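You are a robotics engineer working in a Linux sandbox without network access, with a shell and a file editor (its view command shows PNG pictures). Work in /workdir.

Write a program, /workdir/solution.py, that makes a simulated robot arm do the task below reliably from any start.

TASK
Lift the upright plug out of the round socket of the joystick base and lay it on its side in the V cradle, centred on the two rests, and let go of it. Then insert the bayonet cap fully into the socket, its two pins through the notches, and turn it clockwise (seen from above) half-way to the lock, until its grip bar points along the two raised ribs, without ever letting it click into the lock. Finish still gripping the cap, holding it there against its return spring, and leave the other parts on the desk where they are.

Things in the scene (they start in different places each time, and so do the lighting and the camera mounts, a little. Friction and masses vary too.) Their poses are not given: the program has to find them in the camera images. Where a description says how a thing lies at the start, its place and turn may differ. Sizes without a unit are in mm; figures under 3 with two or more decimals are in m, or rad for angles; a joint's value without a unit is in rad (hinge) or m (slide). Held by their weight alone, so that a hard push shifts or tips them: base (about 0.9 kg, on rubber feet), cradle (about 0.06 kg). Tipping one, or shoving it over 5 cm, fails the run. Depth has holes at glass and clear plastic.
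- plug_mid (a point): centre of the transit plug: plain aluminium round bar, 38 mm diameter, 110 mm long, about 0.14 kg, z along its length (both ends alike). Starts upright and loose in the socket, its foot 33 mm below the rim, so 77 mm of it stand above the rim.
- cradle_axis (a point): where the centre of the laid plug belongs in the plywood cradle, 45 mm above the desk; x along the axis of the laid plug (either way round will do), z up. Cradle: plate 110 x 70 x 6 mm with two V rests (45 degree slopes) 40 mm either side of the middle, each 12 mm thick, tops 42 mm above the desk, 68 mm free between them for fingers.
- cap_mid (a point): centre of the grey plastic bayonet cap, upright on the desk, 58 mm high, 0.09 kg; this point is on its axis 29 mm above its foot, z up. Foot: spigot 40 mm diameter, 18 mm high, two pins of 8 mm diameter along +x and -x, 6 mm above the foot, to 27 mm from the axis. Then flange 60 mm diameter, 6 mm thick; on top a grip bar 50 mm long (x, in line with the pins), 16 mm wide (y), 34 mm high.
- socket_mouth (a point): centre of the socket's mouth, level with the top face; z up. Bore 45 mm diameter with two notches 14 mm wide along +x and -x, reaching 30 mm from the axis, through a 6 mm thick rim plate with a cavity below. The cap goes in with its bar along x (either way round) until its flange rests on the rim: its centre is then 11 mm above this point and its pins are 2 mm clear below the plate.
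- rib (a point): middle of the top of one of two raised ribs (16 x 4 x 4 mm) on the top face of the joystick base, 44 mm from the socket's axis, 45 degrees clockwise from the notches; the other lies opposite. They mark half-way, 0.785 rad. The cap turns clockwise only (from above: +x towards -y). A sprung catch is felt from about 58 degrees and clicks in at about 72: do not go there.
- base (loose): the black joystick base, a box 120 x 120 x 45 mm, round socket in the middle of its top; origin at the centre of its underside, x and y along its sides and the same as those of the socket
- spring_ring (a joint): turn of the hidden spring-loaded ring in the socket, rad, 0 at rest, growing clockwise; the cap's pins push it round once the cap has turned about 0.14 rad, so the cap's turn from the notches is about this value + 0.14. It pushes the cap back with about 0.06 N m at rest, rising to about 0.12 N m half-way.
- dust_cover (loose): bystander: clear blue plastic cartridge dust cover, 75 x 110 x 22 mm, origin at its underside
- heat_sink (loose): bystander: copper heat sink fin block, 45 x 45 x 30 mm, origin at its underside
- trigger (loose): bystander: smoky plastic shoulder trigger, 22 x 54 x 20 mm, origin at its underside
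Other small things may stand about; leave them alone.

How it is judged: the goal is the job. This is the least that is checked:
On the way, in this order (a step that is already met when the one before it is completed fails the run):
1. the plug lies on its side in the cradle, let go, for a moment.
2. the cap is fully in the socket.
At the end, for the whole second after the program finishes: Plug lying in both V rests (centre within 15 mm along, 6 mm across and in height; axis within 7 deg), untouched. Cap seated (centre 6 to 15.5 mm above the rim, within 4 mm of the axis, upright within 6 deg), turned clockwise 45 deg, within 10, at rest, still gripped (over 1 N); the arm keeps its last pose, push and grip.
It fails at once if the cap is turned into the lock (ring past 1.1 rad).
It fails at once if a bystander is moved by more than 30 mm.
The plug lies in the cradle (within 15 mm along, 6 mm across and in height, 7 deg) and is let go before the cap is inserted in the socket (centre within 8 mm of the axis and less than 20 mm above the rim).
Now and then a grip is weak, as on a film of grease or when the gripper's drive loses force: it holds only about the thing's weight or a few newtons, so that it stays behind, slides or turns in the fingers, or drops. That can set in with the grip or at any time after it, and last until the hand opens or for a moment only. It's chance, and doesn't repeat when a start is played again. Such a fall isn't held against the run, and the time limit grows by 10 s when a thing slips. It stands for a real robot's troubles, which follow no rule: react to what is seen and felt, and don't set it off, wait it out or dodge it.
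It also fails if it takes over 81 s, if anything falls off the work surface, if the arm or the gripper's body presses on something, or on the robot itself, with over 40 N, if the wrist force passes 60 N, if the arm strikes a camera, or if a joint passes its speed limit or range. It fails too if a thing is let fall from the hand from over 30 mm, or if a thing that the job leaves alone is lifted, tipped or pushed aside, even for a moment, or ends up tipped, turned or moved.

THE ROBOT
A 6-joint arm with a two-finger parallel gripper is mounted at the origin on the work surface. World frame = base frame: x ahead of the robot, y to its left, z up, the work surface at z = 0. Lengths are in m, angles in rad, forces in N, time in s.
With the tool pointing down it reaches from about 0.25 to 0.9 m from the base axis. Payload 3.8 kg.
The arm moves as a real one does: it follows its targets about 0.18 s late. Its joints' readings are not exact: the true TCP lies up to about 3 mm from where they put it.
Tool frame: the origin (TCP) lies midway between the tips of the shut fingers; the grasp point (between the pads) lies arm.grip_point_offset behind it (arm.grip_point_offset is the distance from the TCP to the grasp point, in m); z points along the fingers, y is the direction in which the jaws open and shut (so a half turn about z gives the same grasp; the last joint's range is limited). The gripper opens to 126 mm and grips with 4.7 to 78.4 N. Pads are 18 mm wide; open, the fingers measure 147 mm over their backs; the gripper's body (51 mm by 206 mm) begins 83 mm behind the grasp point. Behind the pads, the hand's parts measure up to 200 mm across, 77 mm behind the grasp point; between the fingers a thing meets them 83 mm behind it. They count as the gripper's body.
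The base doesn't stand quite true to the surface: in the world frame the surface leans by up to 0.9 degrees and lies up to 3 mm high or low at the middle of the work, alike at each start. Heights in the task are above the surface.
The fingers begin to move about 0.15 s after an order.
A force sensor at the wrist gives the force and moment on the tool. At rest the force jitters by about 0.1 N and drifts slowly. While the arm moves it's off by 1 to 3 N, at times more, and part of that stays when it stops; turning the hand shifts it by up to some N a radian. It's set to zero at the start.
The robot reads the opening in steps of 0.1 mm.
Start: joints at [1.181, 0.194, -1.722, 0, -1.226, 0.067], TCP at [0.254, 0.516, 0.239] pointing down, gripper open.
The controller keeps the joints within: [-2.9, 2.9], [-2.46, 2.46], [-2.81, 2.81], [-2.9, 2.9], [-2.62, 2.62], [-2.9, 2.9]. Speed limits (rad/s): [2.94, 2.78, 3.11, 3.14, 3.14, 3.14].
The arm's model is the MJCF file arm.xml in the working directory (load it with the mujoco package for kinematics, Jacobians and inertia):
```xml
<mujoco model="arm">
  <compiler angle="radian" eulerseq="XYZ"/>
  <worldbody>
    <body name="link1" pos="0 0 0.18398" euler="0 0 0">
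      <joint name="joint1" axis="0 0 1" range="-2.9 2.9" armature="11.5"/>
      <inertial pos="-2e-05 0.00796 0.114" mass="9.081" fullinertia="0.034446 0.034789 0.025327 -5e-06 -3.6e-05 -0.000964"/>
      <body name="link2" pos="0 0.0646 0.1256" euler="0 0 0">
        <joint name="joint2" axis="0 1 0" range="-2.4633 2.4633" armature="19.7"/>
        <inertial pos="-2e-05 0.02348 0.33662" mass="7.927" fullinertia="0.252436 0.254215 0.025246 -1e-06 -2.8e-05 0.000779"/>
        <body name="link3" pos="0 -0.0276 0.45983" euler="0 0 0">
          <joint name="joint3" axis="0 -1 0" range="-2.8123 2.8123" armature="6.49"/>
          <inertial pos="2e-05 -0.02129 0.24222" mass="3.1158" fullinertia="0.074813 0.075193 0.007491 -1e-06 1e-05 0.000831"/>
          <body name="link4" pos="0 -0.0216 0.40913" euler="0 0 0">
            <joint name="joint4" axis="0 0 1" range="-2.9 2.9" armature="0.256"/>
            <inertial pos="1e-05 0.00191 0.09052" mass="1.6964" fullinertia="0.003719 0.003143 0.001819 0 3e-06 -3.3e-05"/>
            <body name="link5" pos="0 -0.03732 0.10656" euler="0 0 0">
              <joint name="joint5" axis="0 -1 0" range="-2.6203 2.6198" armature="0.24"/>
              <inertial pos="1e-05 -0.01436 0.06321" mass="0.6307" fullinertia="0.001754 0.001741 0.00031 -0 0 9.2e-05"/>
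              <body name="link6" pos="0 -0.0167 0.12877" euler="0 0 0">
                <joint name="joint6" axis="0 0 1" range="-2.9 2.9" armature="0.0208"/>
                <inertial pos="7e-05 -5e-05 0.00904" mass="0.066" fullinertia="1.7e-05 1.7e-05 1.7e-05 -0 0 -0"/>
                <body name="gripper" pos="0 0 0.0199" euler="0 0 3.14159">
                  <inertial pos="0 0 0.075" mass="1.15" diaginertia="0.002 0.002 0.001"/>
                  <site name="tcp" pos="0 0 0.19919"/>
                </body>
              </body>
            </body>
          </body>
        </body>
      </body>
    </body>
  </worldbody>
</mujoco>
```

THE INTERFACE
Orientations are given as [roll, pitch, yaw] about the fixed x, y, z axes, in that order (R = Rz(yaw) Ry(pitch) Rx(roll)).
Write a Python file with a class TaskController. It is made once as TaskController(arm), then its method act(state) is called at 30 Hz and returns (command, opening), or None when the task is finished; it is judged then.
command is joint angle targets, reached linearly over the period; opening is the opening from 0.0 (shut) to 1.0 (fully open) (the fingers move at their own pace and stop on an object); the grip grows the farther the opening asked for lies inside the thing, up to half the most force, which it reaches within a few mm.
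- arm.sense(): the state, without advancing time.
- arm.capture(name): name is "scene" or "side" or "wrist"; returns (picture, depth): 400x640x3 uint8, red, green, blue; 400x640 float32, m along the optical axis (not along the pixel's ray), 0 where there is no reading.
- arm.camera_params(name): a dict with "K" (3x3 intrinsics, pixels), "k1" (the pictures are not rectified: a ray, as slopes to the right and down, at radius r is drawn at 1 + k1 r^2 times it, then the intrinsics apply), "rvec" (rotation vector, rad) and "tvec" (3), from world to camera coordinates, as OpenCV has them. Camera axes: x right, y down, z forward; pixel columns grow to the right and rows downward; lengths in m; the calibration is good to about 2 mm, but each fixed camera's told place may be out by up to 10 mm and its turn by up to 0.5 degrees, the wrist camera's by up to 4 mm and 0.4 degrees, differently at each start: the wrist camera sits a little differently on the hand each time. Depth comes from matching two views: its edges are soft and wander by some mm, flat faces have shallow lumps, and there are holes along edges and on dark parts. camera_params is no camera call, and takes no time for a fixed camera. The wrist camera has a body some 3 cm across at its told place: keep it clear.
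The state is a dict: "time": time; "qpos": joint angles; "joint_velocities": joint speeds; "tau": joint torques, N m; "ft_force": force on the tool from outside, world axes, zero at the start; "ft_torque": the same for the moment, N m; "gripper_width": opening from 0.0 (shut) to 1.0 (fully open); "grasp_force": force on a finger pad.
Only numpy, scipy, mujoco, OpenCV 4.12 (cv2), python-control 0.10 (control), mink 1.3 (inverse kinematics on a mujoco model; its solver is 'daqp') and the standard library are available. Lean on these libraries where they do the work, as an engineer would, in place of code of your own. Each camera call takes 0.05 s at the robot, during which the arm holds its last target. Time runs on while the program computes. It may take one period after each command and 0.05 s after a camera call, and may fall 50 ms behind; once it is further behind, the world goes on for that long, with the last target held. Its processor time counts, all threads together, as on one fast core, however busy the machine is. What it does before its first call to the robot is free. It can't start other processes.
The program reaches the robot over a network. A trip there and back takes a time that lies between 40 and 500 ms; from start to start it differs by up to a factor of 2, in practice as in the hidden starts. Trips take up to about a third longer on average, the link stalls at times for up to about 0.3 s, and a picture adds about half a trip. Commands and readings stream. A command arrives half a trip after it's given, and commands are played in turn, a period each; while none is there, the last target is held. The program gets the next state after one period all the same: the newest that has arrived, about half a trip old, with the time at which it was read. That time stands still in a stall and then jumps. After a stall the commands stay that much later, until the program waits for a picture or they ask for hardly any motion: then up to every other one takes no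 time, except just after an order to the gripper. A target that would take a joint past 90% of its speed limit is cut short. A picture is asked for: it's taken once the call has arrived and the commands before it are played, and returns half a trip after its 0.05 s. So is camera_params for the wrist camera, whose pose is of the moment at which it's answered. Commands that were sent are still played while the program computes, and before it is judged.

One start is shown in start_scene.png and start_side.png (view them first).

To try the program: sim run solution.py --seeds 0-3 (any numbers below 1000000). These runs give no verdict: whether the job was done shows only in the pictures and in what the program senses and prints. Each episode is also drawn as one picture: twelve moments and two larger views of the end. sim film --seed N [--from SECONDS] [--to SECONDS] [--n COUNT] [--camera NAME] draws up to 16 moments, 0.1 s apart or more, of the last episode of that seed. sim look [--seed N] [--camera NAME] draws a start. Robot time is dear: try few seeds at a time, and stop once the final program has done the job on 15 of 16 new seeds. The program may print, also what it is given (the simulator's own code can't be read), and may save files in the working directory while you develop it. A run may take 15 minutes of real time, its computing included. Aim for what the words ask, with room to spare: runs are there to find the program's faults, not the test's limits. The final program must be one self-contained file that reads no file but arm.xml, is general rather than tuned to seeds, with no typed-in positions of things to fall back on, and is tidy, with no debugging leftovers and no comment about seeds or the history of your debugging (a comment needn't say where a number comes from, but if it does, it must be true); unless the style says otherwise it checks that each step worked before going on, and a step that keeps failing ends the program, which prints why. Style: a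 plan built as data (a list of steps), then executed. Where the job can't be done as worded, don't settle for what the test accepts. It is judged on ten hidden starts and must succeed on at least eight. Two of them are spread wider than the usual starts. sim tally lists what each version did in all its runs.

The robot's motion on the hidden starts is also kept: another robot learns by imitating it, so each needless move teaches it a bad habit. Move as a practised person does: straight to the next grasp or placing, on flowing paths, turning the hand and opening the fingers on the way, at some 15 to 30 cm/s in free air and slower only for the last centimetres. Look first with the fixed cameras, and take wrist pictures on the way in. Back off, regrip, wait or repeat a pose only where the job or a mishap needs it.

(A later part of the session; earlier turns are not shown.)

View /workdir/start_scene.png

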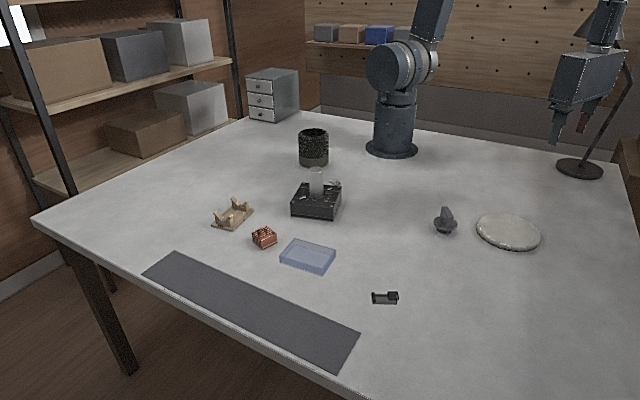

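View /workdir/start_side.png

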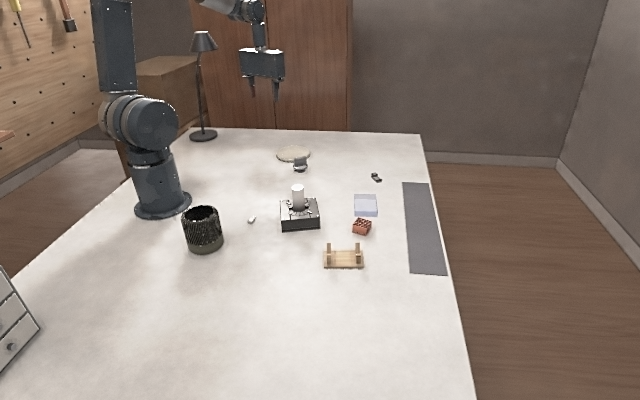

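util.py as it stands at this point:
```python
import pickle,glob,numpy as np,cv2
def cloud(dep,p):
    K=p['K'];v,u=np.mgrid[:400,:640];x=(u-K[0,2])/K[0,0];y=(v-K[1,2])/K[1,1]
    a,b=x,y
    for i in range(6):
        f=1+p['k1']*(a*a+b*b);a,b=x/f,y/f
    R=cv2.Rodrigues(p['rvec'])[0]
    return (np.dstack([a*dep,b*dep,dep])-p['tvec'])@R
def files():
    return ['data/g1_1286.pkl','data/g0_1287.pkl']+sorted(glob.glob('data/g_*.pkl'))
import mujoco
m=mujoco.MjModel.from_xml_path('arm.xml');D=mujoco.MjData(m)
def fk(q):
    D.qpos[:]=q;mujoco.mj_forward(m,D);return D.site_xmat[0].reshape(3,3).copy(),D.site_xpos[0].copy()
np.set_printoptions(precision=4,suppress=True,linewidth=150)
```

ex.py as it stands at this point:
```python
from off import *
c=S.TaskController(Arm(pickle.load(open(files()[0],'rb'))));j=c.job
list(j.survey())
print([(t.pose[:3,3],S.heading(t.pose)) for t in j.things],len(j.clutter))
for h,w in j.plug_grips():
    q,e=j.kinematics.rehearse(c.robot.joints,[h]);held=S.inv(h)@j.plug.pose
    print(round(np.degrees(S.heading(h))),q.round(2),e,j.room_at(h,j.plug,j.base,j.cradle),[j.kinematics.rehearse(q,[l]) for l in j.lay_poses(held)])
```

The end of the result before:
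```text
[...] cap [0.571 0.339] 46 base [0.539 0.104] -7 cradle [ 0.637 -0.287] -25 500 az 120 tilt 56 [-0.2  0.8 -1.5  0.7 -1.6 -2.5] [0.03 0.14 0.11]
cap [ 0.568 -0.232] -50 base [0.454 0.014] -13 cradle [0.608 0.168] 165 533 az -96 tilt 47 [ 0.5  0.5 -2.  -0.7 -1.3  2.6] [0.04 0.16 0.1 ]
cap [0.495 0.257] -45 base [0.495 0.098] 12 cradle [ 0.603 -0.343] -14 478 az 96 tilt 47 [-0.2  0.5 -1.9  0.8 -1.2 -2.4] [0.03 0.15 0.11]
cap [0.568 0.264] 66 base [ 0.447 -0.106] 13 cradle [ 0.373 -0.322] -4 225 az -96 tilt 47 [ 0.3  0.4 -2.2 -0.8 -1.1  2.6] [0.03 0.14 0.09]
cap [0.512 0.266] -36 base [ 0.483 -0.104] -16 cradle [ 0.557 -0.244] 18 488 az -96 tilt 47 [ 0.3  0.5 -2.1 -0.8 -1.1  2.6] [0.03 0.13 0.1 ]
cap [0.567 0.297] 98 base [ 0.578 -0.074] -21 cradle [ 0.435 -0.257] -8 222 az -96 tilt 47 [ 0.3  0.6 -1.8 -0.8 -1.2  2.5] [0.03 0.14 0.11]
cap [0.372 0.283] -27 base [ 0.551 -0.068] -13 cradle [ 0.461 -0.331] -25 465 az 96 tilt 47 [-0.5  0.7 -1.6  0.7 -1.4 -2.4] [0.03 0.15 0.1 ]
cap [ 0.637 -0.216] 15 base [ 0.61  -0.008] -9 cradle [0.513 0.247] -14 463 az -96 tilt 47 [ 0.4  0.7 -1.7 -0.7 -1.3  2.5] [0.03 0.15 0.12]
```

```bash
cd /workdir; cat > devtail.py <<'E'


# ---- development instrumentation
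import pickle as _pk, os as _os
_TC=TaskController
class _Arm:
    def __init__(s,a): s.a=a;s.grip_point_offset=a.grip_point_offset;s.pics=[];s.par={}
    def sense(s): return s.a.sense()
    def camera_params(s,n): s.par[n]=s.a.camera_params(n);return s.par[n]
    def capture(s,n):
        r=s.a.capture(n);s.pics.append((n,r,s.a.sense()));return r
class TaskController(_TC):
    def __init__(s,arm):
        s.A=_Arm(arm);s.log=[];s.notes=[];s.cur=None;super().__init__(s.A)
        global _ctl;_ctl=s
    def act(s,st):
        try: r=super().act(st)
        except Exception:
            import traceback;traceback.print_exc(file=__import__('sys').stdout);r=None
        if r is not None: r=_fault(s,st,r)
        s.log.append((st,r))
        if r is None:
            _pk.dump(dict(pics=s.A.pics,par=s.A.par,log=s.log,notes=s.notes),open(f'/workdir/data/r_{_os.getpid()}.pkl','wb'));print('log',_os.getpid())
        return r
def _fault(s,st,r): return r
def _f(T): return '%s r%s'%(np.round(T[:3,3]*1000,1),np.round(np.degrees(Rotation.from_matrix(T[:3,:3]).as_rotvec()),1))
_m=Job.measure
def _measure(j,t,v,*a):
    b=t.pose;_ctl.notes.append((t.name,len(_ctl.A.pics)-1,v.camera,b))
    _m(j,t,v,*a);_ctl.notes.append((t.name,len(_ctl.A.pics)-1,v.camera,t.pose))
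    print('     seen',t.name,np.round(t.pose[:3,3],3),'d',_f(inv(b)@t.pose), ('in cradle %s'%np.round((inv(j.cradle.pose)@t.pose)[:3,2:].T*1000,1)) if t is j.plug and lean(t.pose)>1 else '')
Job.measure=_measure
_h=Job.measure_held
def _held(j,t,v,*a):
    b=t.held;_h(j,t,v,*a);_ctl.notes.append((t.name,len(_ctl.A.pics)-1,v.camera,t.pose));print('     held',t.name,'d',_f(inv(b)@t.held))
Job.measure_held=_held
_s=measure_socket
def measure_socket(v,g):
    T=_s(v,g);_ctl.notes.append(('base',len(_ctl.A.pics)-1,v.camera,T))
    print('     socket d',_f(inv(g)@T),'yaw %.0f'%np.degrees(heading(T)),'notch %.1f %.1f'%(1000*notch_evidence(v,T),1000*notch_evidence(v,T@spin(z=np.pi/2))));return T
E
cat > dev.sh <<'E'
cat solution.py devtail.py $2 > dev.py; sim run dev.py --seeds $1
E
sh dev.sh 0-1
```

```text
seed 0: ran (23.6 s, 0.33 s of it while the program computed)
  peaks (forces smoothed over 0.04 s; joint_speed as a share of its limit): {'wrist_N': 21.92, 'joint_speed': 0.55}
  printed:
      0.7 s  done: survey the desk
         socket d [ 5.5  8.3 -2.6] r[-0.2  0.1  0.7] yaw -22 notch 1.3 -1.9
         seen plug [ 0.544 -0.064  0.065] d [ 8.6  4.5 -2.5] r[-0.2 -0.  -0. ] 
      3.8 s  done: approach the plug
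      5.4 s  done: grip the plug
         held plug d [-0.8  0.   0.3] r[0. 0. 0.]
         seen cradle [ 0.478 -0.241  0.048] d [ 6.9 -0.5  2.7] r[ 0.   0.3 -1.5] 
      8.5 s  done: carry the plug
         seen plug [ 0.478 -0.241  0.048] d [-0.5 -0.   0.1] r[-1.799e+02  0.000e+00 -1.000e-01] in cradle [[-1.0e+03 -2.3e+00  6.0e-01]
     [ 1.0e-01  0.0e+00  5.0e-01]]
     10.5 s  done: lay the plug
         seen cap [0.618 0.337 0.027] d [-1.5  5.1 -1.8] r[-0.1 -0.4  1.9] 
     14.1 s  done: approach the cap
     15.7 s  done: grip the cap
         held cap d [-0.4  0.  -1.3] r[ 0.  -0.4  0. ]
         socket d [-2.3 -3.4  3.5] r[ 0.3 -0.2  0. ] yaw -22 notch 2.1 -2.0
     18.1 s  done: carry the cap
     20.3 s  done: insert the cap
     22.3 s  done: turn the cap
    log 4775
seed 1: ran (15.37 s, 0.33 s of it while the program computed)
  peaks (forces smoothed over 0.04 s; joint_speed as a share of its limit): {'wrist_N': 3.99, 'joint_speed': 0.51}
  printed:
      0.8 s  done: survey the desk
         socket d [-0.5 -2.  -4.7] r[-0.3 -0.5 88.6] yaw 20 notch 1.3 -2.1
         seen plug [0.551 0.145 0.062] d [-2.6  1.  -4.6] r[-0.4  0.1 -0. ] 
      4.0 s  done: approach the plug
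      5.6 s  done: grip the plug
         held plug d [-0.7  0.   0.3] r[ 0.  -0.1  0. ]
         seen cradle [ 0.515 -0.249  0.046] d [-3.2  0.5  0.9] r[-0.4  0.4  0.8] 
      8.7 s  done: carry the plug
         seen plug [ 0.514 -0.248  0.047] d [-0.1 -1.2  0.2] r[0.1 0.  0. ] in cradle [[1.0e+03 1.0e+00 8.0e-01]
     [2.0e-01 1.2e+00 9.0e-01]]
     10.8 s  done: lay the plug
    approach the cap the cap is not where it was expected
    log 4776
seed 0 drawn, picture: /workdir/pics/film_18_0.png
seed 1 drawn, picture: /workdir/pics/film_18_1.png
2 run
```

View /workdir/pics/film_18_0.png

```bash
cd /workdir; cat > show.py <<'E'
from util import *
import sys, solution as S
def load(n): return pickle.load(open(f'data/r_{n}.pkl','rb'))
def wire(name):
    c=lambda r,z:[(r*np.cos(a),r*np.sin(a),z) for a in np.linspace(0,6.283,30)]
    rc=lambda x,y,z:[(x,y,z),(-x,y,z),(-x,-y,z),(x,-y,z),(x,y,z)]
    L={'plug':[c(19,55),c(19,-55)],'cap':[c(30,-5),rc(25,8,29)],'base':[rc(60,60,0),c(22.5,0),rc(30,7,0),[(25,-25,4),(37,-37,4)],[(-25,25,4),(-37,37,4)]],
     'cradle':[rc(55,35,-39)]+[[(x,-24,-3),(x,0,-26.9),(x,24,-3)] for x in (-46,-34,34,46)]}
    return [np.array(l)/1000 for l in L[name]]
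def show(n):
    d=load(n);p=d['par']['wrist'];o=[]
    for i,(c,(im,dep),st) in enumerate(d['pics']):
        if c!='wrist':continue
        a=cv2.convertScaleAbs(cv2.resize(im[...,::-1],None,fx=2,fy=2,interpolation=cv2.INTER_CUBIC),alpha=1.4)
        for (name,k),(cam,T) in {(n,k):(c,T) for n,k,c,T in d['notes']}.items():
            if k!=i: continue
            for l in wire(name):
                P=S.to_local(cam,S.to_world(T,l));s=P[:,:2]/P[:,2:];s*=1+p['k1']*(s*s).sum(1)[:,None]
                uv=(s*p['K'][0,0]+p['K'][:2,2])*2+.5
                cv2.polylines(a,[(uv*16).astype('i4')],False,(0,255,0),1,cv2.LINE_AA,4)
        o.append(a[100:660,300:980])
    while len(o)%3:o.append(o[0]*0)
    cv2.imwrite('m.png',np.vstack([np.hstack(o[i:i+3]) for i in range(0,len(o),3)]))
def trace(n,a,b,step=1):
    for st,r in load(n)['log'][::step]:
        if a<st['time']<b and r: print('%.2f'%st['time'],(fk(r[0])[1]*1000).round(1),(fk(st['qpos'])[1]*1000).round(1),'o %.1f w %.1f g %.1f'%(r[1]*126,st['gripper_width']*126,st['grasp_force']),st['ft_force'].round(1),st['ft_torque'].round(2))
if __name__=='__main__':
    if len(sys.argv)>2: trace(sys.argv[1],float(sys.argv[2]),float(sys.argv[3]),int(sys.argv[4]))
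    else: show(sys.argv[1])
E
python show.py 4776; cp m.png m2.png; python show.py 4775; python show.py 4775 14.8 23 2
```

View /workdir/m.png

View /workdir/m2.png

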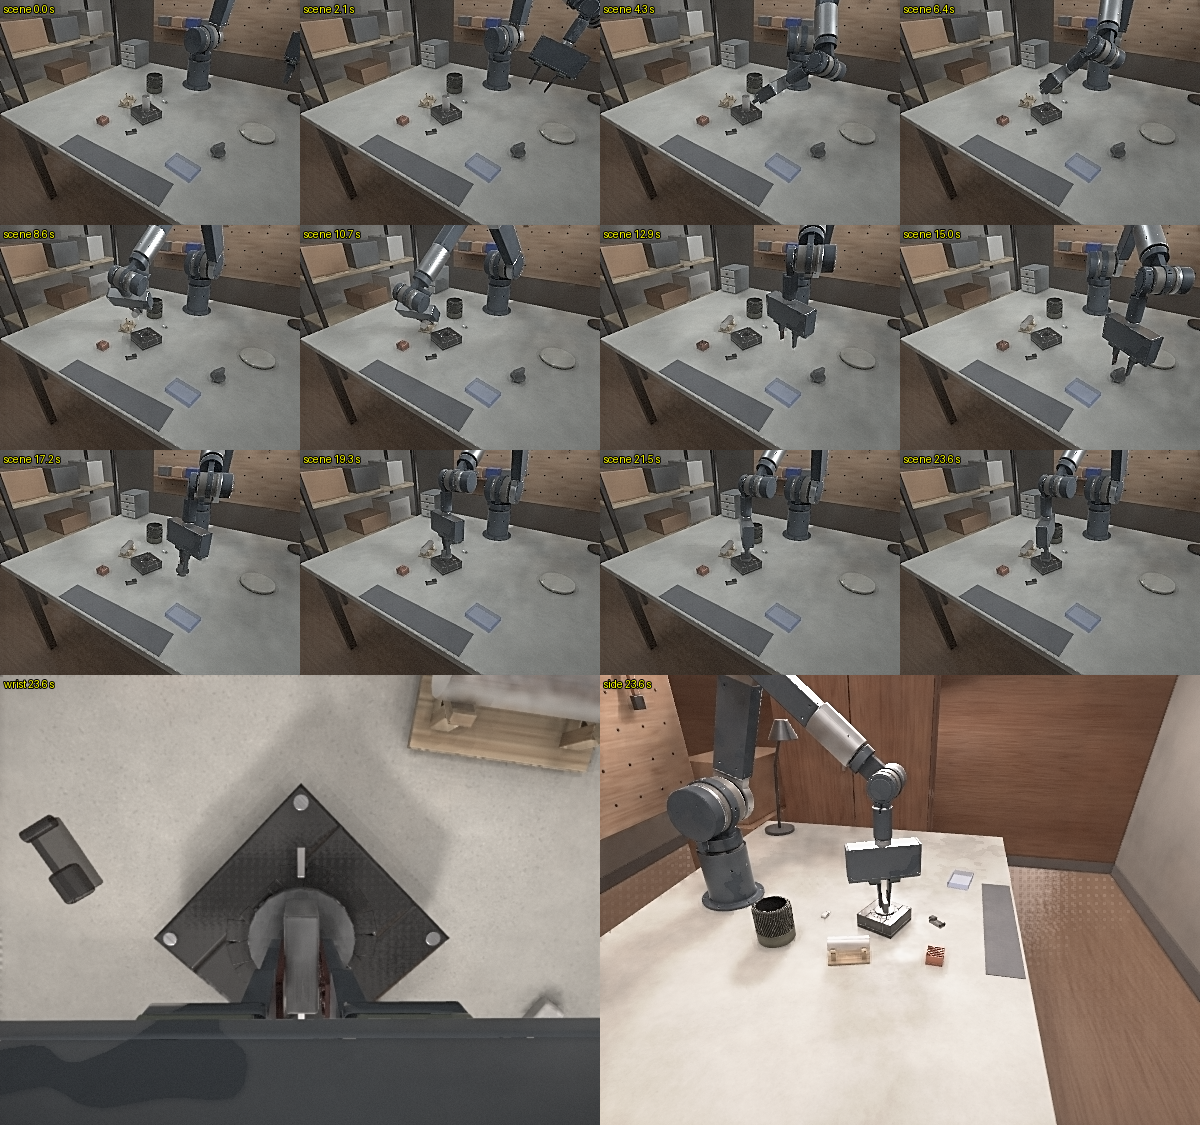

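```text
14.82 [618.2 337.3  38.3] [616.7 329.9  74.3] o 64.0 w 64.0 g 0.0 [ 5.5 -9.6  0.5] [-0.32 -0.23 -0.11]
14.89 [618.2 337.3  34.2] [617.2 333.7  65.8] o 64.0 w 64.0 g 0.0 [  6.3 -10.8  -0.5] [-0.31 -0.24 -0.12]
14.97 [618.2 337.2  31.6] [617.5 336.   56.4] o 64.0 w 64.0 g 0.0 [  5.7 -10.    0.2] [-0.33 -0.2  -0.11]
15.03 [618.2 337.2  30.3] [618.2 337.2  49.2] o 64.0 w 64.0 g 0.0 [  6.2 -10.7  -0.3] [-0.36 -0.21 -0.12]
15.10 [618.2 337.2  29.8] [619.2 337.9  43.5] o 64.0 w 64.0 g 0.0 [ 6.3 -9.3  0.5] [-0.34 -0.21 -0.11]
15.16 [618.2 337.2  29.7] [620.  338.3  39.8] o 64.0 w 64.0 g 0.0 [  5.7 -10.   -0.5] [-0.37 -0.21 -0.11]
15.23 [618.2 337.2  29.7] [620.7 338.8  36.4] o 4.0 w 64.0 g 0.0 [  7.2 -10.2  -0.2] [-0.34 -0.24 -0.12]
15.30 [618.2 337.2  29.7] [620.4 338.6  34.1] o 4.0 w 64.0 g 0.0 [  6.6 -10.4  -0.2] [-0.35 -0.24 -0.12]
15.37 [618.2 337.2  29.7] [619.8 338.1  32.4] o 4.0 w 64.0 g 0.0 [  6.6 -10.6  -0.4] [-0.35 -0.21 -0.11]
15.43 [618.2 337.2  29.7] [619.2 337.8  31.4] o 4.0 w 64.0 g 0.0 [  6.9 -10.4   0. ] [-0.36 -0.22 -0.11]
15.49 [618.2 337.2  29.7] [618.9 337.6  30.9] o 4.0 w 60.3 g 0.0 [  6.2 -10.4  -0.1] [-0.35 -0.21 -0.11]
15.57 [618.2 337.2  29.7] [618.8 337.6  30.7] o 4.0 w 46.7 g 0.0 [  6.6 -10.5  -0.1] [-0.36 -0.22 -0.11]
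15.62 [618.2 337.2  29.7] [618.7 337.5  30.5] o 4.0 w 34.2 g 0.0 [  6.9 -10.2  -0.1] [-0.36 -0.23 -0.12]
15.70 [618.2 337.2  29.7] [618.6 337.4  30.3] o 4.0 w 17.6 g 0.0 [ 7.  -9.7 -0.4] [-0.29 -0.26 -0.12]
15.76 [618.2 337.2  29.9] [618.6 337.5  30.3] o 4.0 w 15.7 g 39.2 [ 7.2 -9.6  3.2] [-0.26 -0.23 -0.11]
15.83 [618.2 337.2  31.2] [618.6 337.4  30.3] o 4.0 w 15.7 g 39.2 [ 6.9 -9.5  2.9] [-0.27 -0.23 -0.12]
15.89 [618.2 337.2  34.8] [618.6 337.4  30.3] o 4.0 w 15.7 g 39.2 [ 7.  -9.8  2.8] [-0.27 -0.23 -0.12]
15.97 [618.2 337.3  41.2] [618.6 337.5  30.3] o 4.0 w 15.7 g 39.2 [ 7.  -9.7  2.8] [-0.27 -0.23 -0.12]
16.02 [618.2 336.9  49.7] [618.6 337.5  30.3] o 4.0 w 15.7 g 39.2 [ 7.1 -9.9  2.9] [-0.27 -0.23 -0.12]
16.10 [617.7 334.5  58.5] [618.6 337.5  30.3] o 4.0 w 15.7 g 39.2 [ 7.2 -9.6  3. ] [-0.28 -0.23 -0.12]
16.16 [616.2 327.9  65.6] [618.6 337.4  30.3] o 4.0 w 15.7 g 39.2 [ 7.8 -9.   2.4] [-0.18 -0.38 -0.11]
16.23 [613.7 316.2  70.4] [616.2 335.9  31.9] o 4.0 w 15.7 g 39.2 [  6.7 -10.4  -2.2] [-0.34 -0.22 -0.11]
16.29 [610.1 300.5  73.4] [614.8 335.   36.7] o 4.0 w 15.7 g 39.2 [  6.8 -11.4  -2.3] [-0.36 -0.19 -0.11]
16.37 [606.  282.8  75.4] [614.6 334.9  47.1] o 4.0 w 15.7 g 39.2 [  6.3 -11.9  -2. ] [-0.34 -0.17 -0.11]
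16.40 [601.8 264.7  77.2] [615.2 334.8  52.7] o 4.0 w 15.7 g 39.2 [  5.2 -10.   -0.2] [-0.22 -0.23 -0.11]
16.49 [597.5 246.6  79.1] [615.4 327.3  65.7] o 4.0 w 15.7 g 39.2 [ 7.2 -7.9 -0. ] [-0.16 -0.28 -0.12]
16.57 [593.3 228.5  80.9] [612.5 313.3  71.6] o 4.0 w 15.7 g 39.2 [  6.1 -10.2  -0. ] [-0.38 -0.22 -0.11]
16.63 [589.  210.4  82.8] [609.  300.5  73.9] o 4.0 w 15.7 g 39.2 [ 7.  -9.3 -1. ] [-0.3  -0.21 -0.11]
16.69 [584.8 192.3  84.6] [605.8 288.8  74.9] o 4.0 w 15.7 g 39.2 [ 5.2 -8.3 -1. ] [-0.27 -0.25 -0.11]
16.77 [580.6 174.2  86.4] [601.2 271.8  76.2] o 4.0 w 15.7 g 39.2 [ 5.8 -9.5 -1. ] [-0.29 -0.23 -0.11]
16.83 [576.3 156.1  88.3] [597.4 255.4  77.7] o 4.0 w 15.7 g 39.2 [ 7.2 -8.9 -0.8] [-0.29 -0.25 -0.11]
16.89 [572.1 138.   90.1] [593.8 240.1  79.3] o 4.0 w 15.7 g 39.2 [  8.6 -10.3  -0.8] [-0.32 -0.23 -0.11]
16.97 [567.8 119.9  92. ] [589.1 220.   81.6] o 4.0 w 15.7 g 39.2 [  5.9 -10.7  -0.8] [-0.32 -0.23 -0.1 ]
17.02 [563.6 101.8  93.8] [585.4 204.3  83.3] o 4.0 w 15.7 g 39.2 [ 6.2 -9.3  0.8] [-0.3  -0.24 -0.1 ]
17.09 [559.3  83.8  95.6] [581.3 186.2  85.3] o 4.0 w 15.7 g 39.2 [  7.3 -10.3   0.2] [-0.32 -0.24 -0.1 ]
17.17 [555.1  65.7  97.5] [576.5 165.9  87.4] o 4.0 w 15.7 g 39.2 [ 6.6 -9.   0.2] [-0.32 -0.23 -0.1 ]
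17.23 [550.9  47.6  99.3] [572.8 150.1  89.1] o 4.0 w 15.7 g 39.2 [  7.2 -10.3  -1.9] [-0.34 -0.24 -0.1 ]
17.29 [546.6  29.6 101.1] [568.6 132.   91. ] o 4.0 w 15.7 g 39.2 [ 5.8 -9.3 -1.2] [-0.31 -0.24 -0.1 ]
17.36 [542.6  12.6 102.9] [564.3 114.   92.8] o 4.0 w 15.7 g 39.2 [  5.9 -10.4  -1.7] [-0.32 -0.24 -0.11]
17.43 [539.1  -1.3 104.3] [559.4  93.7  94.9] o 4.0 w 15.7 g 39.2 [ 6.  -9.9 -3. ] [-0.32 -0.24 -0.1 ]
17.50 [536.7 -10.5 105.2] [555.2  75.7  96.8] o 4.0 w 15.7 g 39.2 [ 6.8 -8.4 -1.5] [-0.33 -0.24 -0.1 ]
17.57 [535.6 -15.  105.6] [550.9  57.7  98.6] o 4.0 w 15.7 g 39.2 [ 6.3 -6.  -3.6] [-0.31 -0.23 -0.09]
17.63 [535.3 -16.2 105.8] [546.8  39.9 100.4] o 4.0 w 15.7 g 39.2 [ 7.1 -7.6 -2.3] [-0.33 -0.23 -0.09]
17.70 [535.3 -16.3 105.8] [542.9  23.  102.2] o 4.0 w 15.7 g 39.2 [ 4.8 -9.7 -1.1] [-0.35 -0.23 -0.1 ]
17.76 [535.3 -16.3 105.8] [539.9  10.  103.6] o 4.0 w 15.7 g 39.2 [  5.7 -10.1  -1.9] [-0.39 -0.22 -0.09]
17.83 [535.3 -16.3 105.8] [536.8  -3.2 104.9] o 4.0 w 15.7 g 39.2 [ 6.8 -9.6 -0.8] [-0.42 -0.22 -0.1 ]
17.89 [535.3 -16.3 105.8] [535.3 -10.  105.6] o 4.0 w 15.7 g 39.2 [ 7.2 -8.7 -1.2] [-0.42 -0.22 -0.11]
18.22 [535.3 -16.4 105.7] [534.8 -15.9 106. ] o 4.0 w 15.7 g 39.2 [ 6.9 -9.5 -0.9] [-0.31 -0.26 -0.1 ]
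18.28 [535.4 -17.5 105.5] [535.  -15.8 106. ] o 4.0 w 15.7 g 39.2 [ 7.1 -9.1 -1.2] [-0.32 -0.24 -0.1 ]
18.34 [535.7 -20.2 104.7] [535.1 -15.9 106. ] o 4.0 w 15.7 g 39.2 [ 6.9 -9.5 -1.1] [-0.32 -0.24 -0.11]
18.42 [536.2 -25.1 103.4] [535.2 -16.  106. ] o 4.0 w 15.7 g 39.2 [ 6.7 -9.2 -1.1] [-0.32 -0.24 -0.1 ]
18.48 [536.8 -31.8 101.6] [535.3 -16.3 106. ] o 4.0 w 15.7 g 39.2 [ 6.8 -9.4 -1.3] [-0.3  -0.25 -0.1 ]
18.55 [537.5 -39.3  99.6] [535.7 -17.4 106. ] o 4.0 w 15.7 g 39.2 [ 6.5 -8.6 -0.5] [-0.27 -0.23 -0.1 ]
18.62 [538.2 -47.   97.5] [536.3 -19.7 106. ] o 4.0 w 15.7 g 39.2 [ 6.3 -7.9 -1. ] [-0.26 -0.22 -0.11]
18.68 [538.8 -54.   95.2] [537.1 -23.1 106. ] o 4.0 w 15.7 g 39.2 [ 7.1 -8.2 -1.1] [-0.26 -0.22 -0.11]
18.75 [539.3 -59.6  92.6] [538.3 -29.4 105.6] o 4.0 w 15.7 g 39.2 [ 6.9 -9.1 -0. ] [-0.28 -0.23 -0.11]
18.81 [539.5 -63.1  89.6] [538.9 -35.4 104.2] o 4.0 w 15.7 g 39.2 [ 7.6 -7.1 -0.1] [-0.29 -0.24 -0.11]
18.88 [539.7 -64.6  86.3] [539.1 -42.7 101.4] o 4.0 w 15.7 g 39.2 [ 6.9 -8.1 -1.1] [-0.33 -0.24 -0.11]
18.95 [539.7 -65.   83.4] [539.2 -50.5  97.9] o 4.0 w 15.7 g 39.2 [ 7.  -8.7 -1.6] [-0.36 -0.23 -0.11]
19.02 [539.7 -65.   81. ] [539.4 -56.3  94.8] o 4.0 w 15.7 g 39.2 [  6.9 -10.3  -1.4] [-0.37 -0.24 -0.1 ]
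19.08 [539.7 -65.   79. ] [539.4 -60.6  91.5] o 4.0 w 15.7 g 39.2 [ 6.3 -9.7 -1.6] [-0.35 -0.24 -0.11]
19.14 [539.7 -65.   77.3] [539.3 -62.9  88.6] o 4.0 w 15.7 g 39.2 [ 6.3 -9.9 -0.9] [-0.36 -0.22 -0.1 ]
19.22 [539.7 -65.   75.7] [539.2 -64.4  85.1] o 4.0 w 15.7 g 39.2 [ 6.3 -8.7 -0.3] [-0.33 -0.22 -0.11]
19.27 [539.7 -65.   74. ] [539.2 -64.8  82.8] o 4.0 w 15.7 g 39.2 [ 6.2 -9.9 -1.1] [-0.42 -0.23 -0.11]
19.35 [539.7 -65.   72.3] [539.3 -64.5  80.3] o 4.0 w 15.7 g 39.2 [ 6.4 -9.5 -2. ] [-0.32 -0.2  -0.1 ]
19.41 [539.7 -65.   70.7] [539.5 -64.5  78.7] o 4.0 w 15.7 g 39.2 [ 6.5 -9.3 -1.5] [-0.32 -0.22 -0.11]
19.48 [539.7 -65.   69. ] [539.6 -64.5  77. ] o 4.0 w 15.7 g 39.2 [ 6.5 -9.2 -1.3] [-0.32 -0.22 -0.11]
19.55 [539.7 -65.   67.4] [539.8 -64.5  75.1] o 4.0 w 15.7 g 39.2 [ 7.  -9.  -1.2] [-0.3  -0.23 -0.11]
19.62 [539.7 -65.   65.8] [539.8 -64.5  73.5] o 4.0 w 15.7 g 39.2 [ 7.3 -8.5 -0.7] [-0.29 -0.24 -0.1 ]
19.68 [539.7 -65.   64.5] [539.8 -64.5  71.8] o 4.0 w 15.7 g 39.2 [ 6.6 -8.5 -0.9] [-0.3  -0.23 -0.11]
19.74 [539.7 -65.   63.5] [539.8 -64.5  70.3] o 4.0 w 15.7 g 39.2 [ 6.4 -9.1 -0.6] [-0.3  -0.23 -0.11]
19.82 [539.7 -65.   62.7] [539.8 -64.5  68.4] o 4.0 w 15.7 g 39.2 [ 6.5 -9.5 -0.5] [-0.32 -0.23 -0.12]
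19.88 [539.7 -65.   62.2] [539.7 -64.5  67. ] o 4.0 w 15.7 g 39.2 [ 6.1 -9.5 -1.3] [-0.31 -0.22 -0.1 ]
19.94 [539.7 -65.   61.6] [539.6 -64.5  65.6] o 4.0 w 15.7 g 39.2 [ 6.6 -9.2 -1. ] [-0.31 -0.23 -0.11]
20.02 [539.7 -65.   61.1] [539.6 -64.5  64.2] o 4.0 w 15.7 g 39.2 [ 6.6 -9.1 -0.2] [-0.36 -0.21 -0.1 ]
20.07 [539.7 -65.   60.6] [539.7 -64.5  63.6] o 4.0 w 15.7 g 39.2 [ 6.9 -9.3  0.4] [-0.36 -0.17 -0.1 ]
20.15 [539.7 -65.   60. ] [539.8 -64.8  62.8] o 4.0 w 15.7 g 39.2 [ 7.  -9.9  1.6] [-0.42 -0.22 -0.11]
20.21 [539.7 -65.   59.5] [539.9 -65.   62.3] o 4.0 w 15.7 g 39.2 [ 6.6 -9.8  1.6] [-0.53 -0.24 -0.11]
20.27 [539.7 -65.   59. ] [539.9 -65.1  61.8] o 4.0 w 15.7 g 39.2 [  7.  -10.9   1.4] [-0.66 -0.24 -0.11]
20.34 [539.9 -65.2  61.4] [539.9 -65.2  61.2] o 4.0 w 15.7 g 39.2 [  6.5 -10.2   6.7] [-0.63 -0.11 -0.13]
20.41 [539.9 -65.2  61.4] [540.  -65.2  61.1] o 4.0 w 15.7 g 39.2 [ 4.8 -7.9 17.6] [-0.44  0.26 -0.13]
20.48 [539.9 -65.2  61.4] [540.  -65.2  61. ] o 4.0 w 15.7 g 39.3 [ 4.  -7.9 22. ] [-0.44  0.5  -0.12]
20.53 [539.9 -65.2  61.4] [540.  -65.2  61. ] o 4.0 w 15.7 g 39.3 [ 4.2 -7.8 21.9] [-0.45  0.5  -0.13]
20.61 [539.9 -65.2  61.4] [540.  -65.2  61. ] o 4.0 w 15.7 g 39.3 [ 4.2 -8.3 21.8] [-0.54  0.46 -0.12]
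20.68 [539.9 -65.1  61.4] [540.1 -65.2  61. ] o 4.0 w 15.7 g 39.3 [  6.9 -11.7  18.8] [-1.28 -0.05 -0.04]
20.75 [540.  -65.1  61.4] [540.2 -65.2  61.1] o 4.0 w 15.7 g 39.3 [  6.4 -12.6  18.4] [-1.44 -0.11 -0.01]
20.82 [540.  -65.1  61.4] [540.1 -65.2  61.1] o 4.0 w 15.7 g 39.3 [  6.3 -13.2  18.5] [-1.5  -0.09 -0.01]
20.88 [540.  -65.1  61.4] [540.1 -65.2  61.1] o 4.0 w 15.7 g 39.3 [  6.7 -13.8  18.4] [-1.56 -0.07 -0.01]
20.95 [540.  -65.1  61.4] [540.1 -65.3  61.1] o 4.0 w 15.7 g 39.3 [  4.9 -15.5  19.5] [-1.87  0.16  0.05]
21.02 [540.  -65.1  61.4] [540.  -65.3  61. ] o 4.0 w 15.7 g 39.3 [  4.4 -16.   20.1] [-2.06  0.32  0.06]
21.07 [540.  -65.   61.4] [540.1 -65.3  61.1] o 4.0 w 15.7 g 39.3 [  5.3 -17.5  19.9] [-2.18  0.35  0.06]
21.14 [540.  -65.   61.4] [540.  -65.3  61. ] o 4.0 w 15.7 g 39.3 [  4.3 -16.9  20.3] [-2.22  0.37  0.07]
21.22 [540.1 -65.   61.4] [540.1 -65.3  61.1] o 4.0 w 15.7 g 39.4 [  5.4 -18.   20.8] [-2.1   0.36  0.09]
21.28 [540.1 -65.   61.4] [540.  -65.2  61. ] o 4.0 w 15.7 g 39.3 [  4.3 -15.4  20.1] [-1.88  0.35  0.09]
21.34 [540.1 -65.   61.4] [540.1 -65.2  61. ] o 4.0 w 15.7 g 39.3 [  4.5 -16.3  20.2] [-1.72  0.29  0.09]
21.42 [540.1 -65.   61.4] [540.1 -65.2  61.1] o 4.0 w 15.7 g 39.3 [  4.9 -14.7  20. ] [-1.51  0.2   0.1 ]
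21.48 [540.1 -65.   61.4] [540.1 -65.2  61.1] o 4.0 w 15.7 g 39.3 [  4.7 -14.9  19. ] [-1.31  0.08  0.1 ]
21.55 [540.1 -65.   61.4] [540.1 -65.2  61.1] o 4.0 w 15.7 g 39.3 [  4.9 -13.3  18.8] [-1.08 -0.14  0.1 ]
21.62 [540.1 -65.   61.4] [540.2 -65.2  61.1] o 4.0 w 15.7 g 39.3 [  6.6 -13.1  18.4] [-0.87 -0.36  0.11]
21.68 [540.1 -65.   61.4] [540.2 -65.2  61.1] o 4.0 w 15.7 g 39.3 [  6.8 -12.7  18.5] [-0.68 -0.49  0.13]
21.74 [540.2 -64.9  61.4] [540.2 -65.2  61.1] o 4.0 w 15.7 g 39.3 [  7.7 -12.   18.9] [-0.48 -0.67  0.14]
21.81 [540.2 -64.9  61.4] [540.3 -65.2  61.2] o 4.0 w 15.7 g 39.3 [  8.4 -11.5  19. ] [-0.31 -0.81  0.14]
21.88 [540.2 -64.9  61.4] [540.3 -65.2  61.1] o 4.0 w 15.7 g 39.3 [  8.3 -11.7  19.9] [-0.19 -0.94  0.13]
21.95 [540.2 -64.9  61.4] [540.3 -65.2  61.1] o 4.0 w 15.7 g 39.3 [  8.5 -11.   19.5] [-0.1  -1.01  0.14]
22.01 [540.2 -64.9  61.4] [540.3 -65.2  61.2] o 4.0 w 15.7 g 39.3 [  8.4 -10.7  19.6] [-0.04 -1.04  0.14]
```

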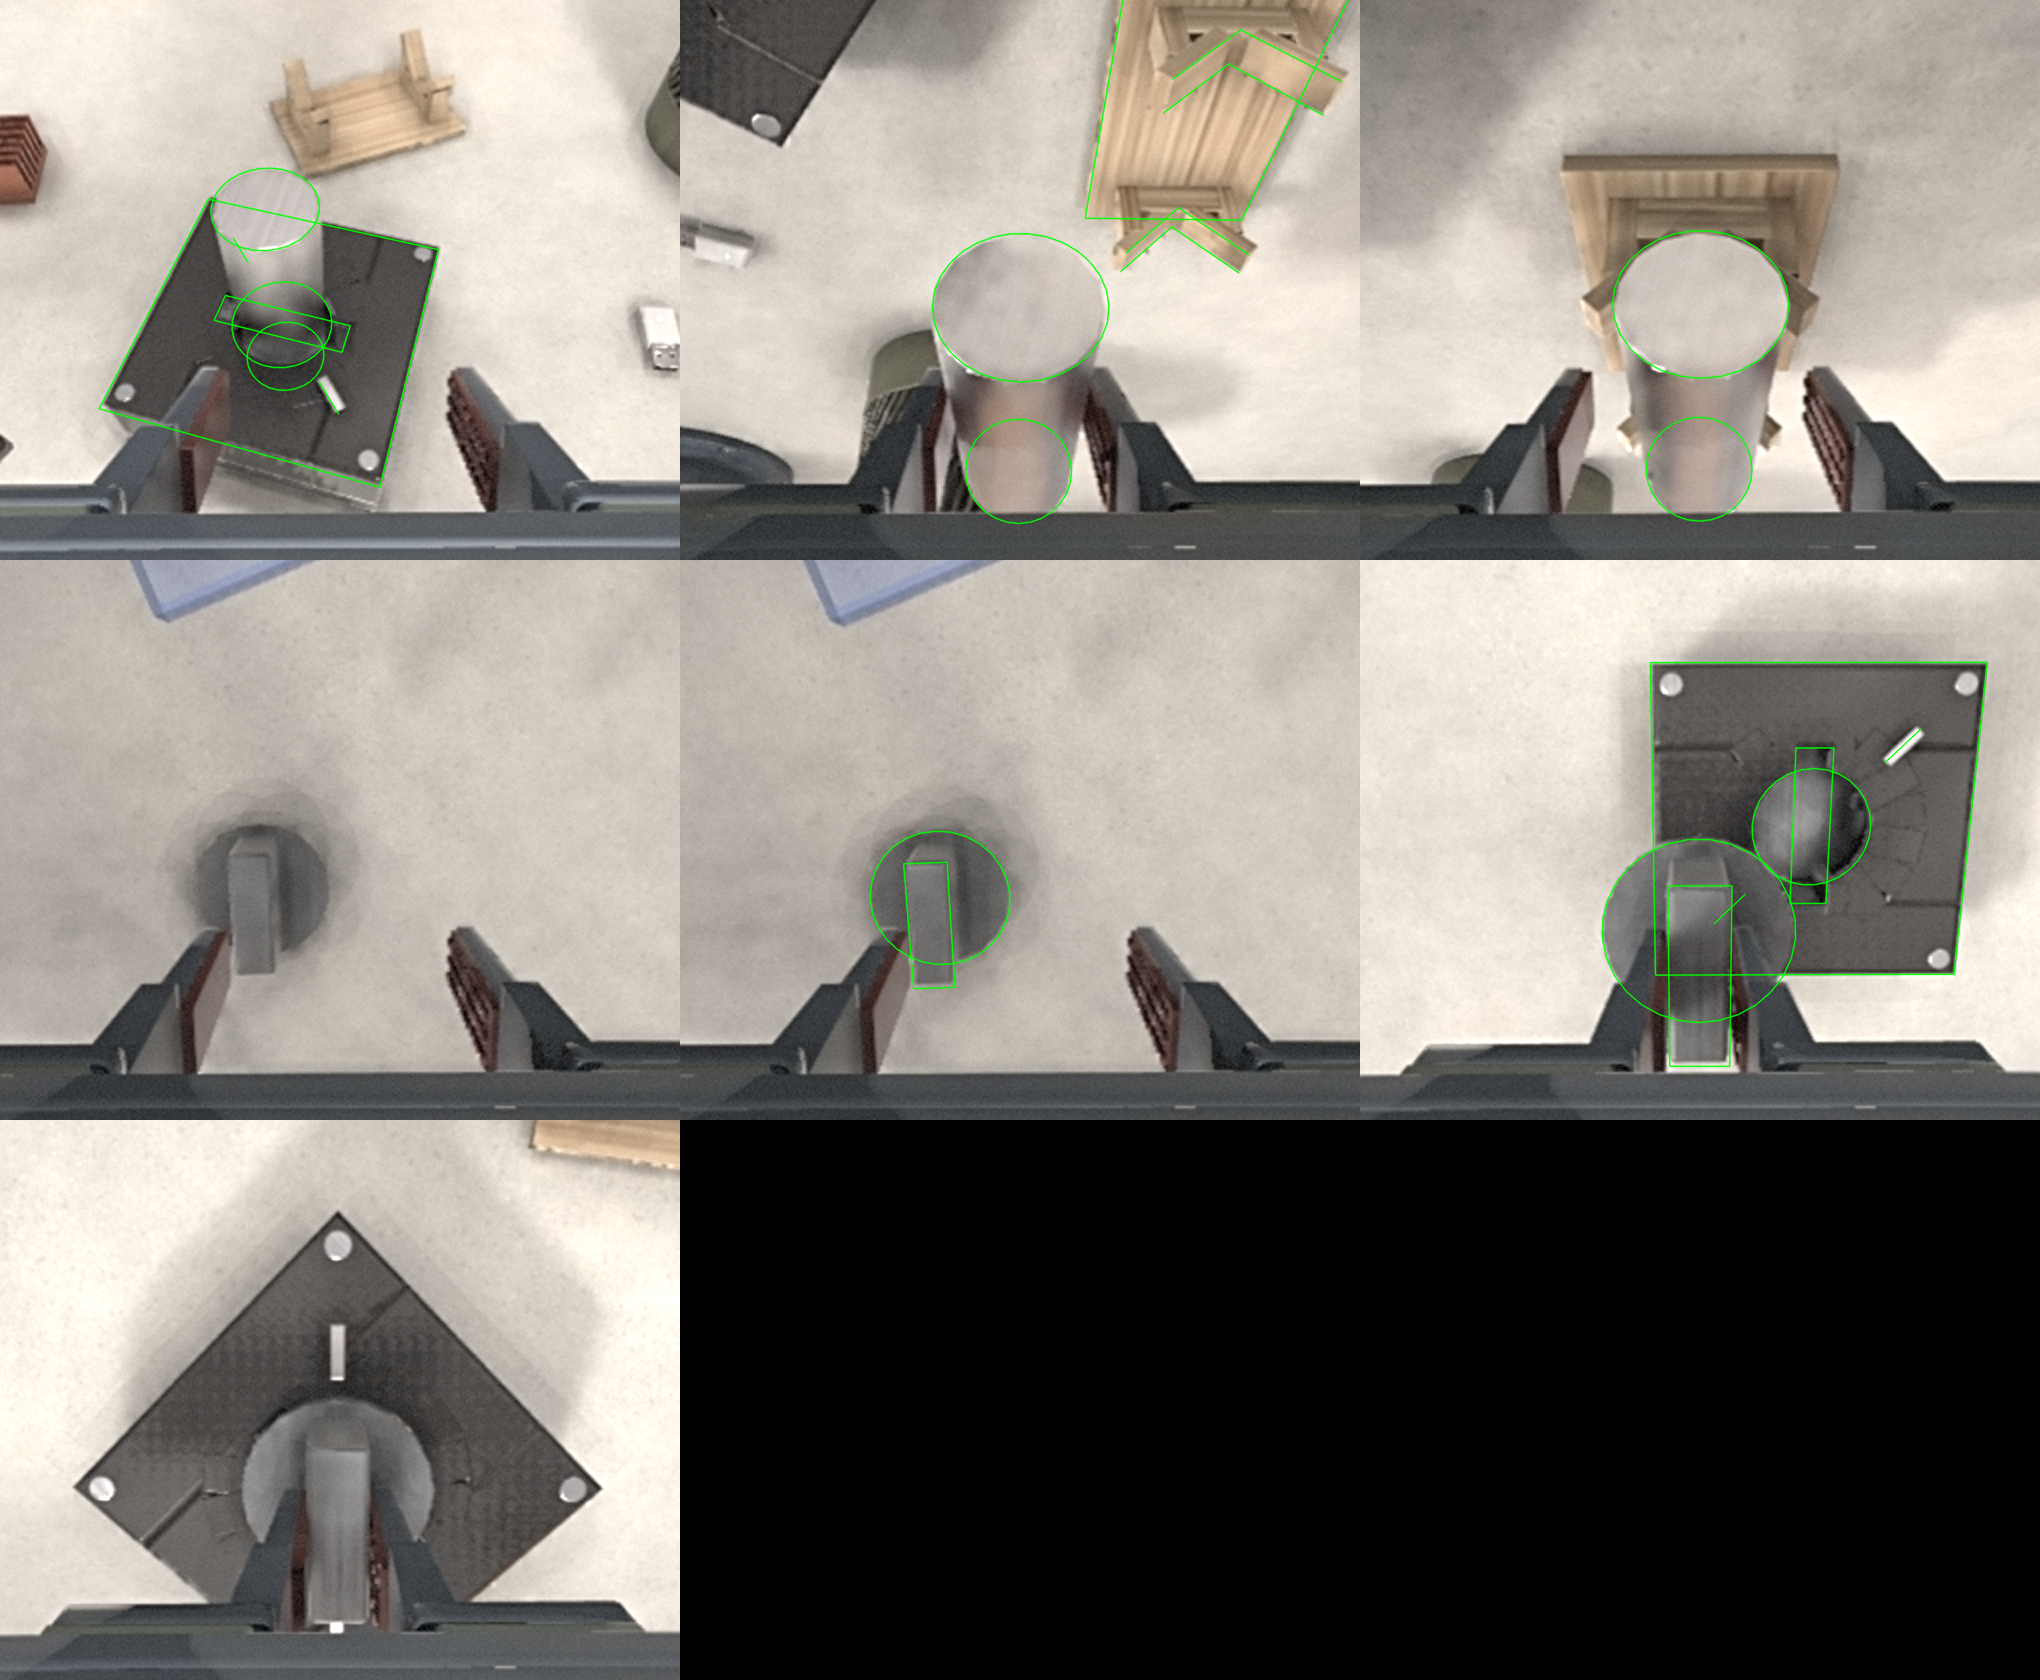

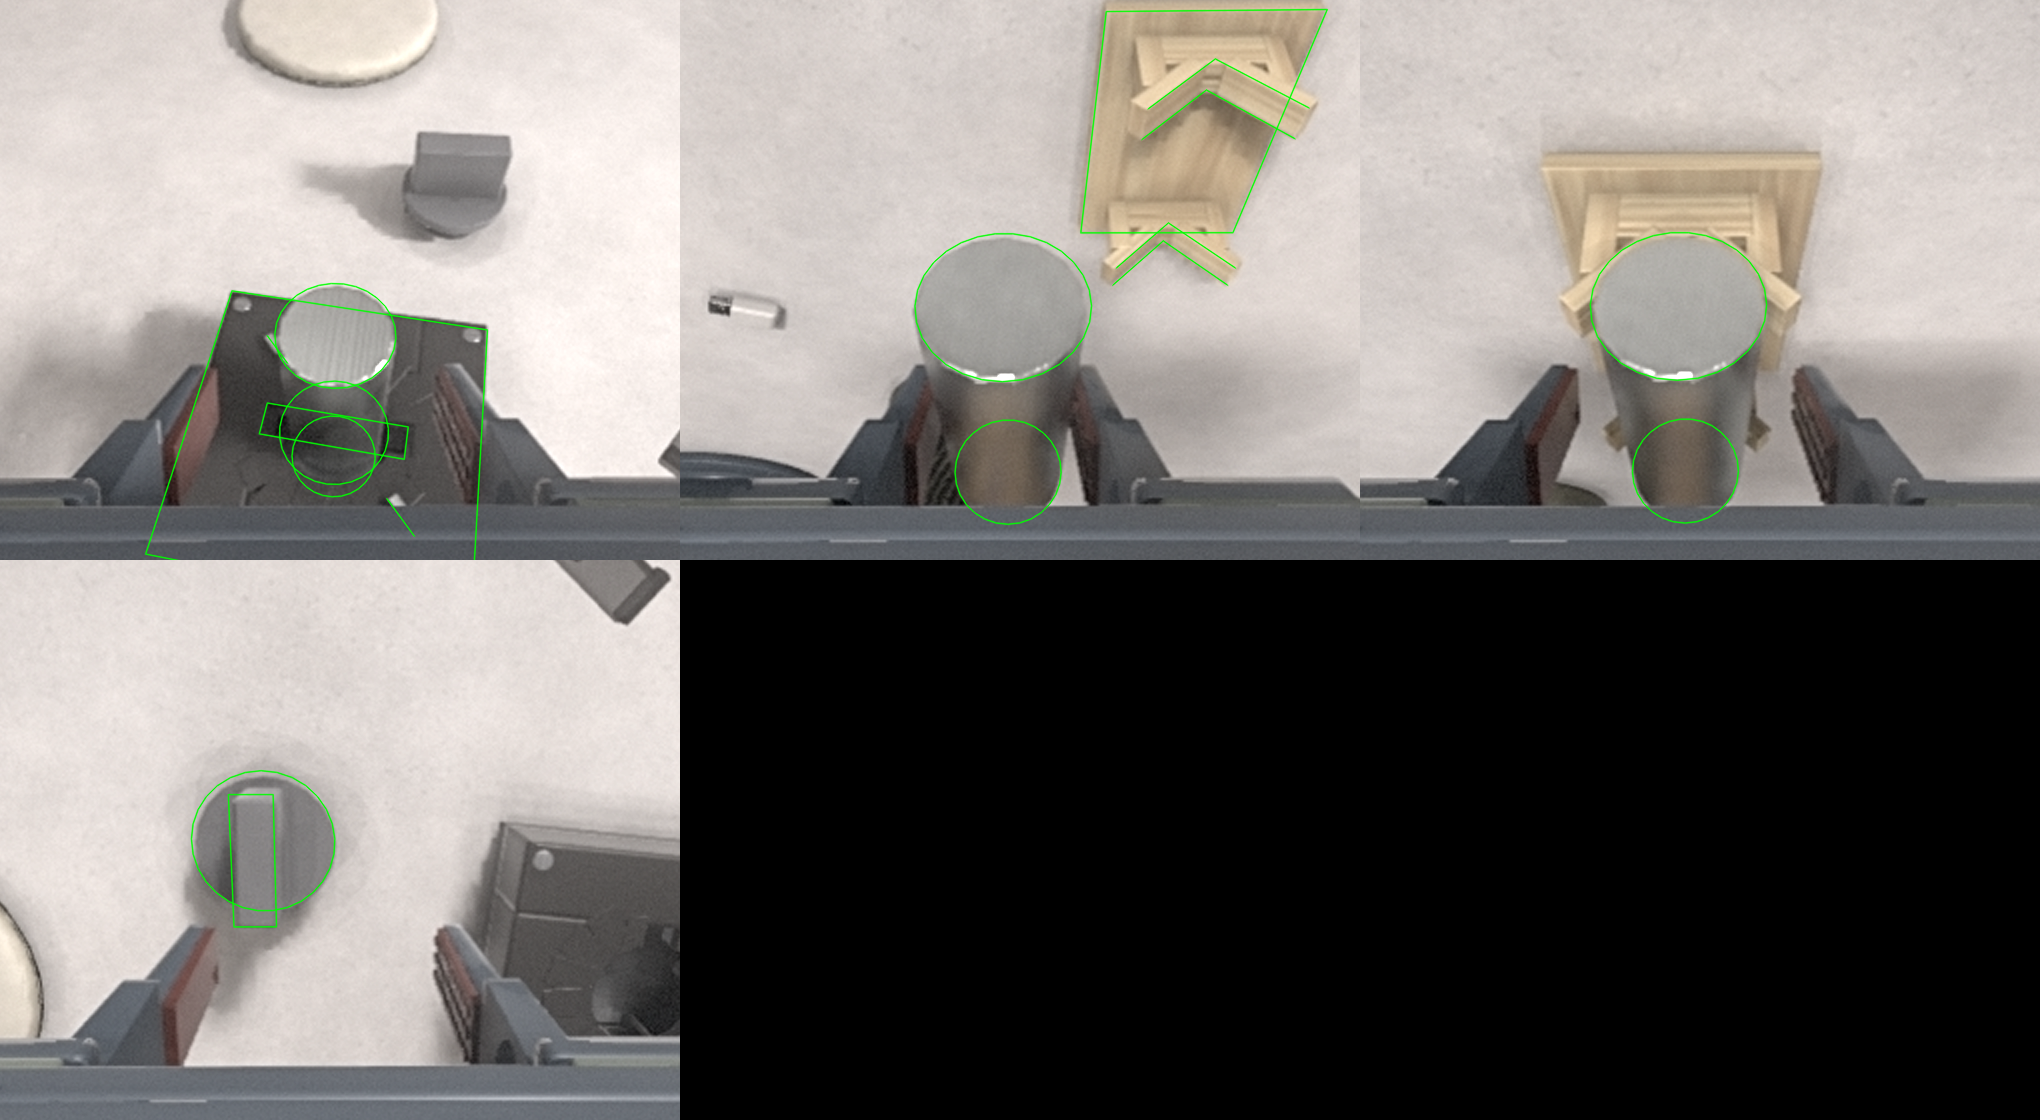

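```bash
cd /workdir; cat > rep.py <<'E'
from show import *
class Arm:
    grip_point_offset=.0115
    def __init__(s,d): s.d=d;s.i=0;s.st=d['log'][0][0]
    def sense(s): return s.st
    def capture(s,n):
        c,r,s.st=s.d['pics'][s.i];s.i+=1;assert c==n;return r
    def camera_params(s,n): return s.d['par'][n]
def setup(n):
    d=load(n);a=Arm(d);c=S.TaskController(a);list(c.job.survey());return d,a,c
def view(a,c,i):
    a.i=i;p=c.robot.camera.capture();c.robot.state=a.st
    cam=[n[2] for n in a.d['notes'] if n[1]==i]
    return S.WristView(p,c.robot.sensed_hand,S.inv(c.robot.sensed_hand)@cam[0] if cam else c.robot.mount,c.robot.width)
E
cat > ex.py <<'E'
from rep import *
for n,i in((4776,5),(4775,6)):
  d,a,c=setup(n);j=c.job;v=view(a,c,i);t=j.cap
  p=S.around(v.points,t.pose[:3,3],S.norm(t.size)+.02);print(len(p));p=j.unexplained(t,p,.008);print(len(p))
  f=S.fit(t.shape,t.pose,p,gates=(.025,.01,.004));print(S.inv(t.pose)@f,S.agreement(t.shape,f,p))
  L=S.to_local(f,p);e=t.shape(L);print(np.histogram(e*1000,[-9,-4,-2,-1,0,1,2,4,8,100])[0]);print(S.thin(L[abs(e)>.002],12)*1000)
E
python ex.py
```

```text
785
785
[[ 0.997   0.0772 -0.0025 -0.003 ]
 [-0.0772  0.9969  0.017   0.0034]
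 [ 0.0039 -0.0168  0.9999  0.0015]
 [ 0.      0.      0.      1.    ]] 0.6369426751592356
[125 119 104 219 119  58  40   1   0]
[[ 27.6606   4.9859 -13.4355]
 [ 21.1539  -5.1565  23.2362]
 [ 16.1152   1.9903  23.2785]
 [ 13.1644   1.8342  23.5312]
 [ 10.2176   0.2629  23.3452]
 [  6.1637   3.6151  20.1526]
 [ -1.0803 -17.1521 -10.707 ]
 [ -4.2601 -30.9864 -13.6971]
 [ -1.6193  -4.7726  23.6448]
 [ -7.9384 -10.9016  21.817 ]
 [-14.1612  -5.3517  23.7095]
 [-20.474  -10.1367  22.9213]]
764
764
[[ 0.9994 -0.0338 -0.0074 -0.0015]
 [ 0.0338  0.9994  0.0012  0.0051]
 [ 0.0074 -0.0014  1.     -0.0018]
 [ 0.      0.      0.      1.    ]] 0.9973821989528796
[  0   1  41 357 353  11   1   0   0]
[[ 26.7504  -7.0368 -24.2459]
 [  8.3647 -26.3886  -7.8052]]
```

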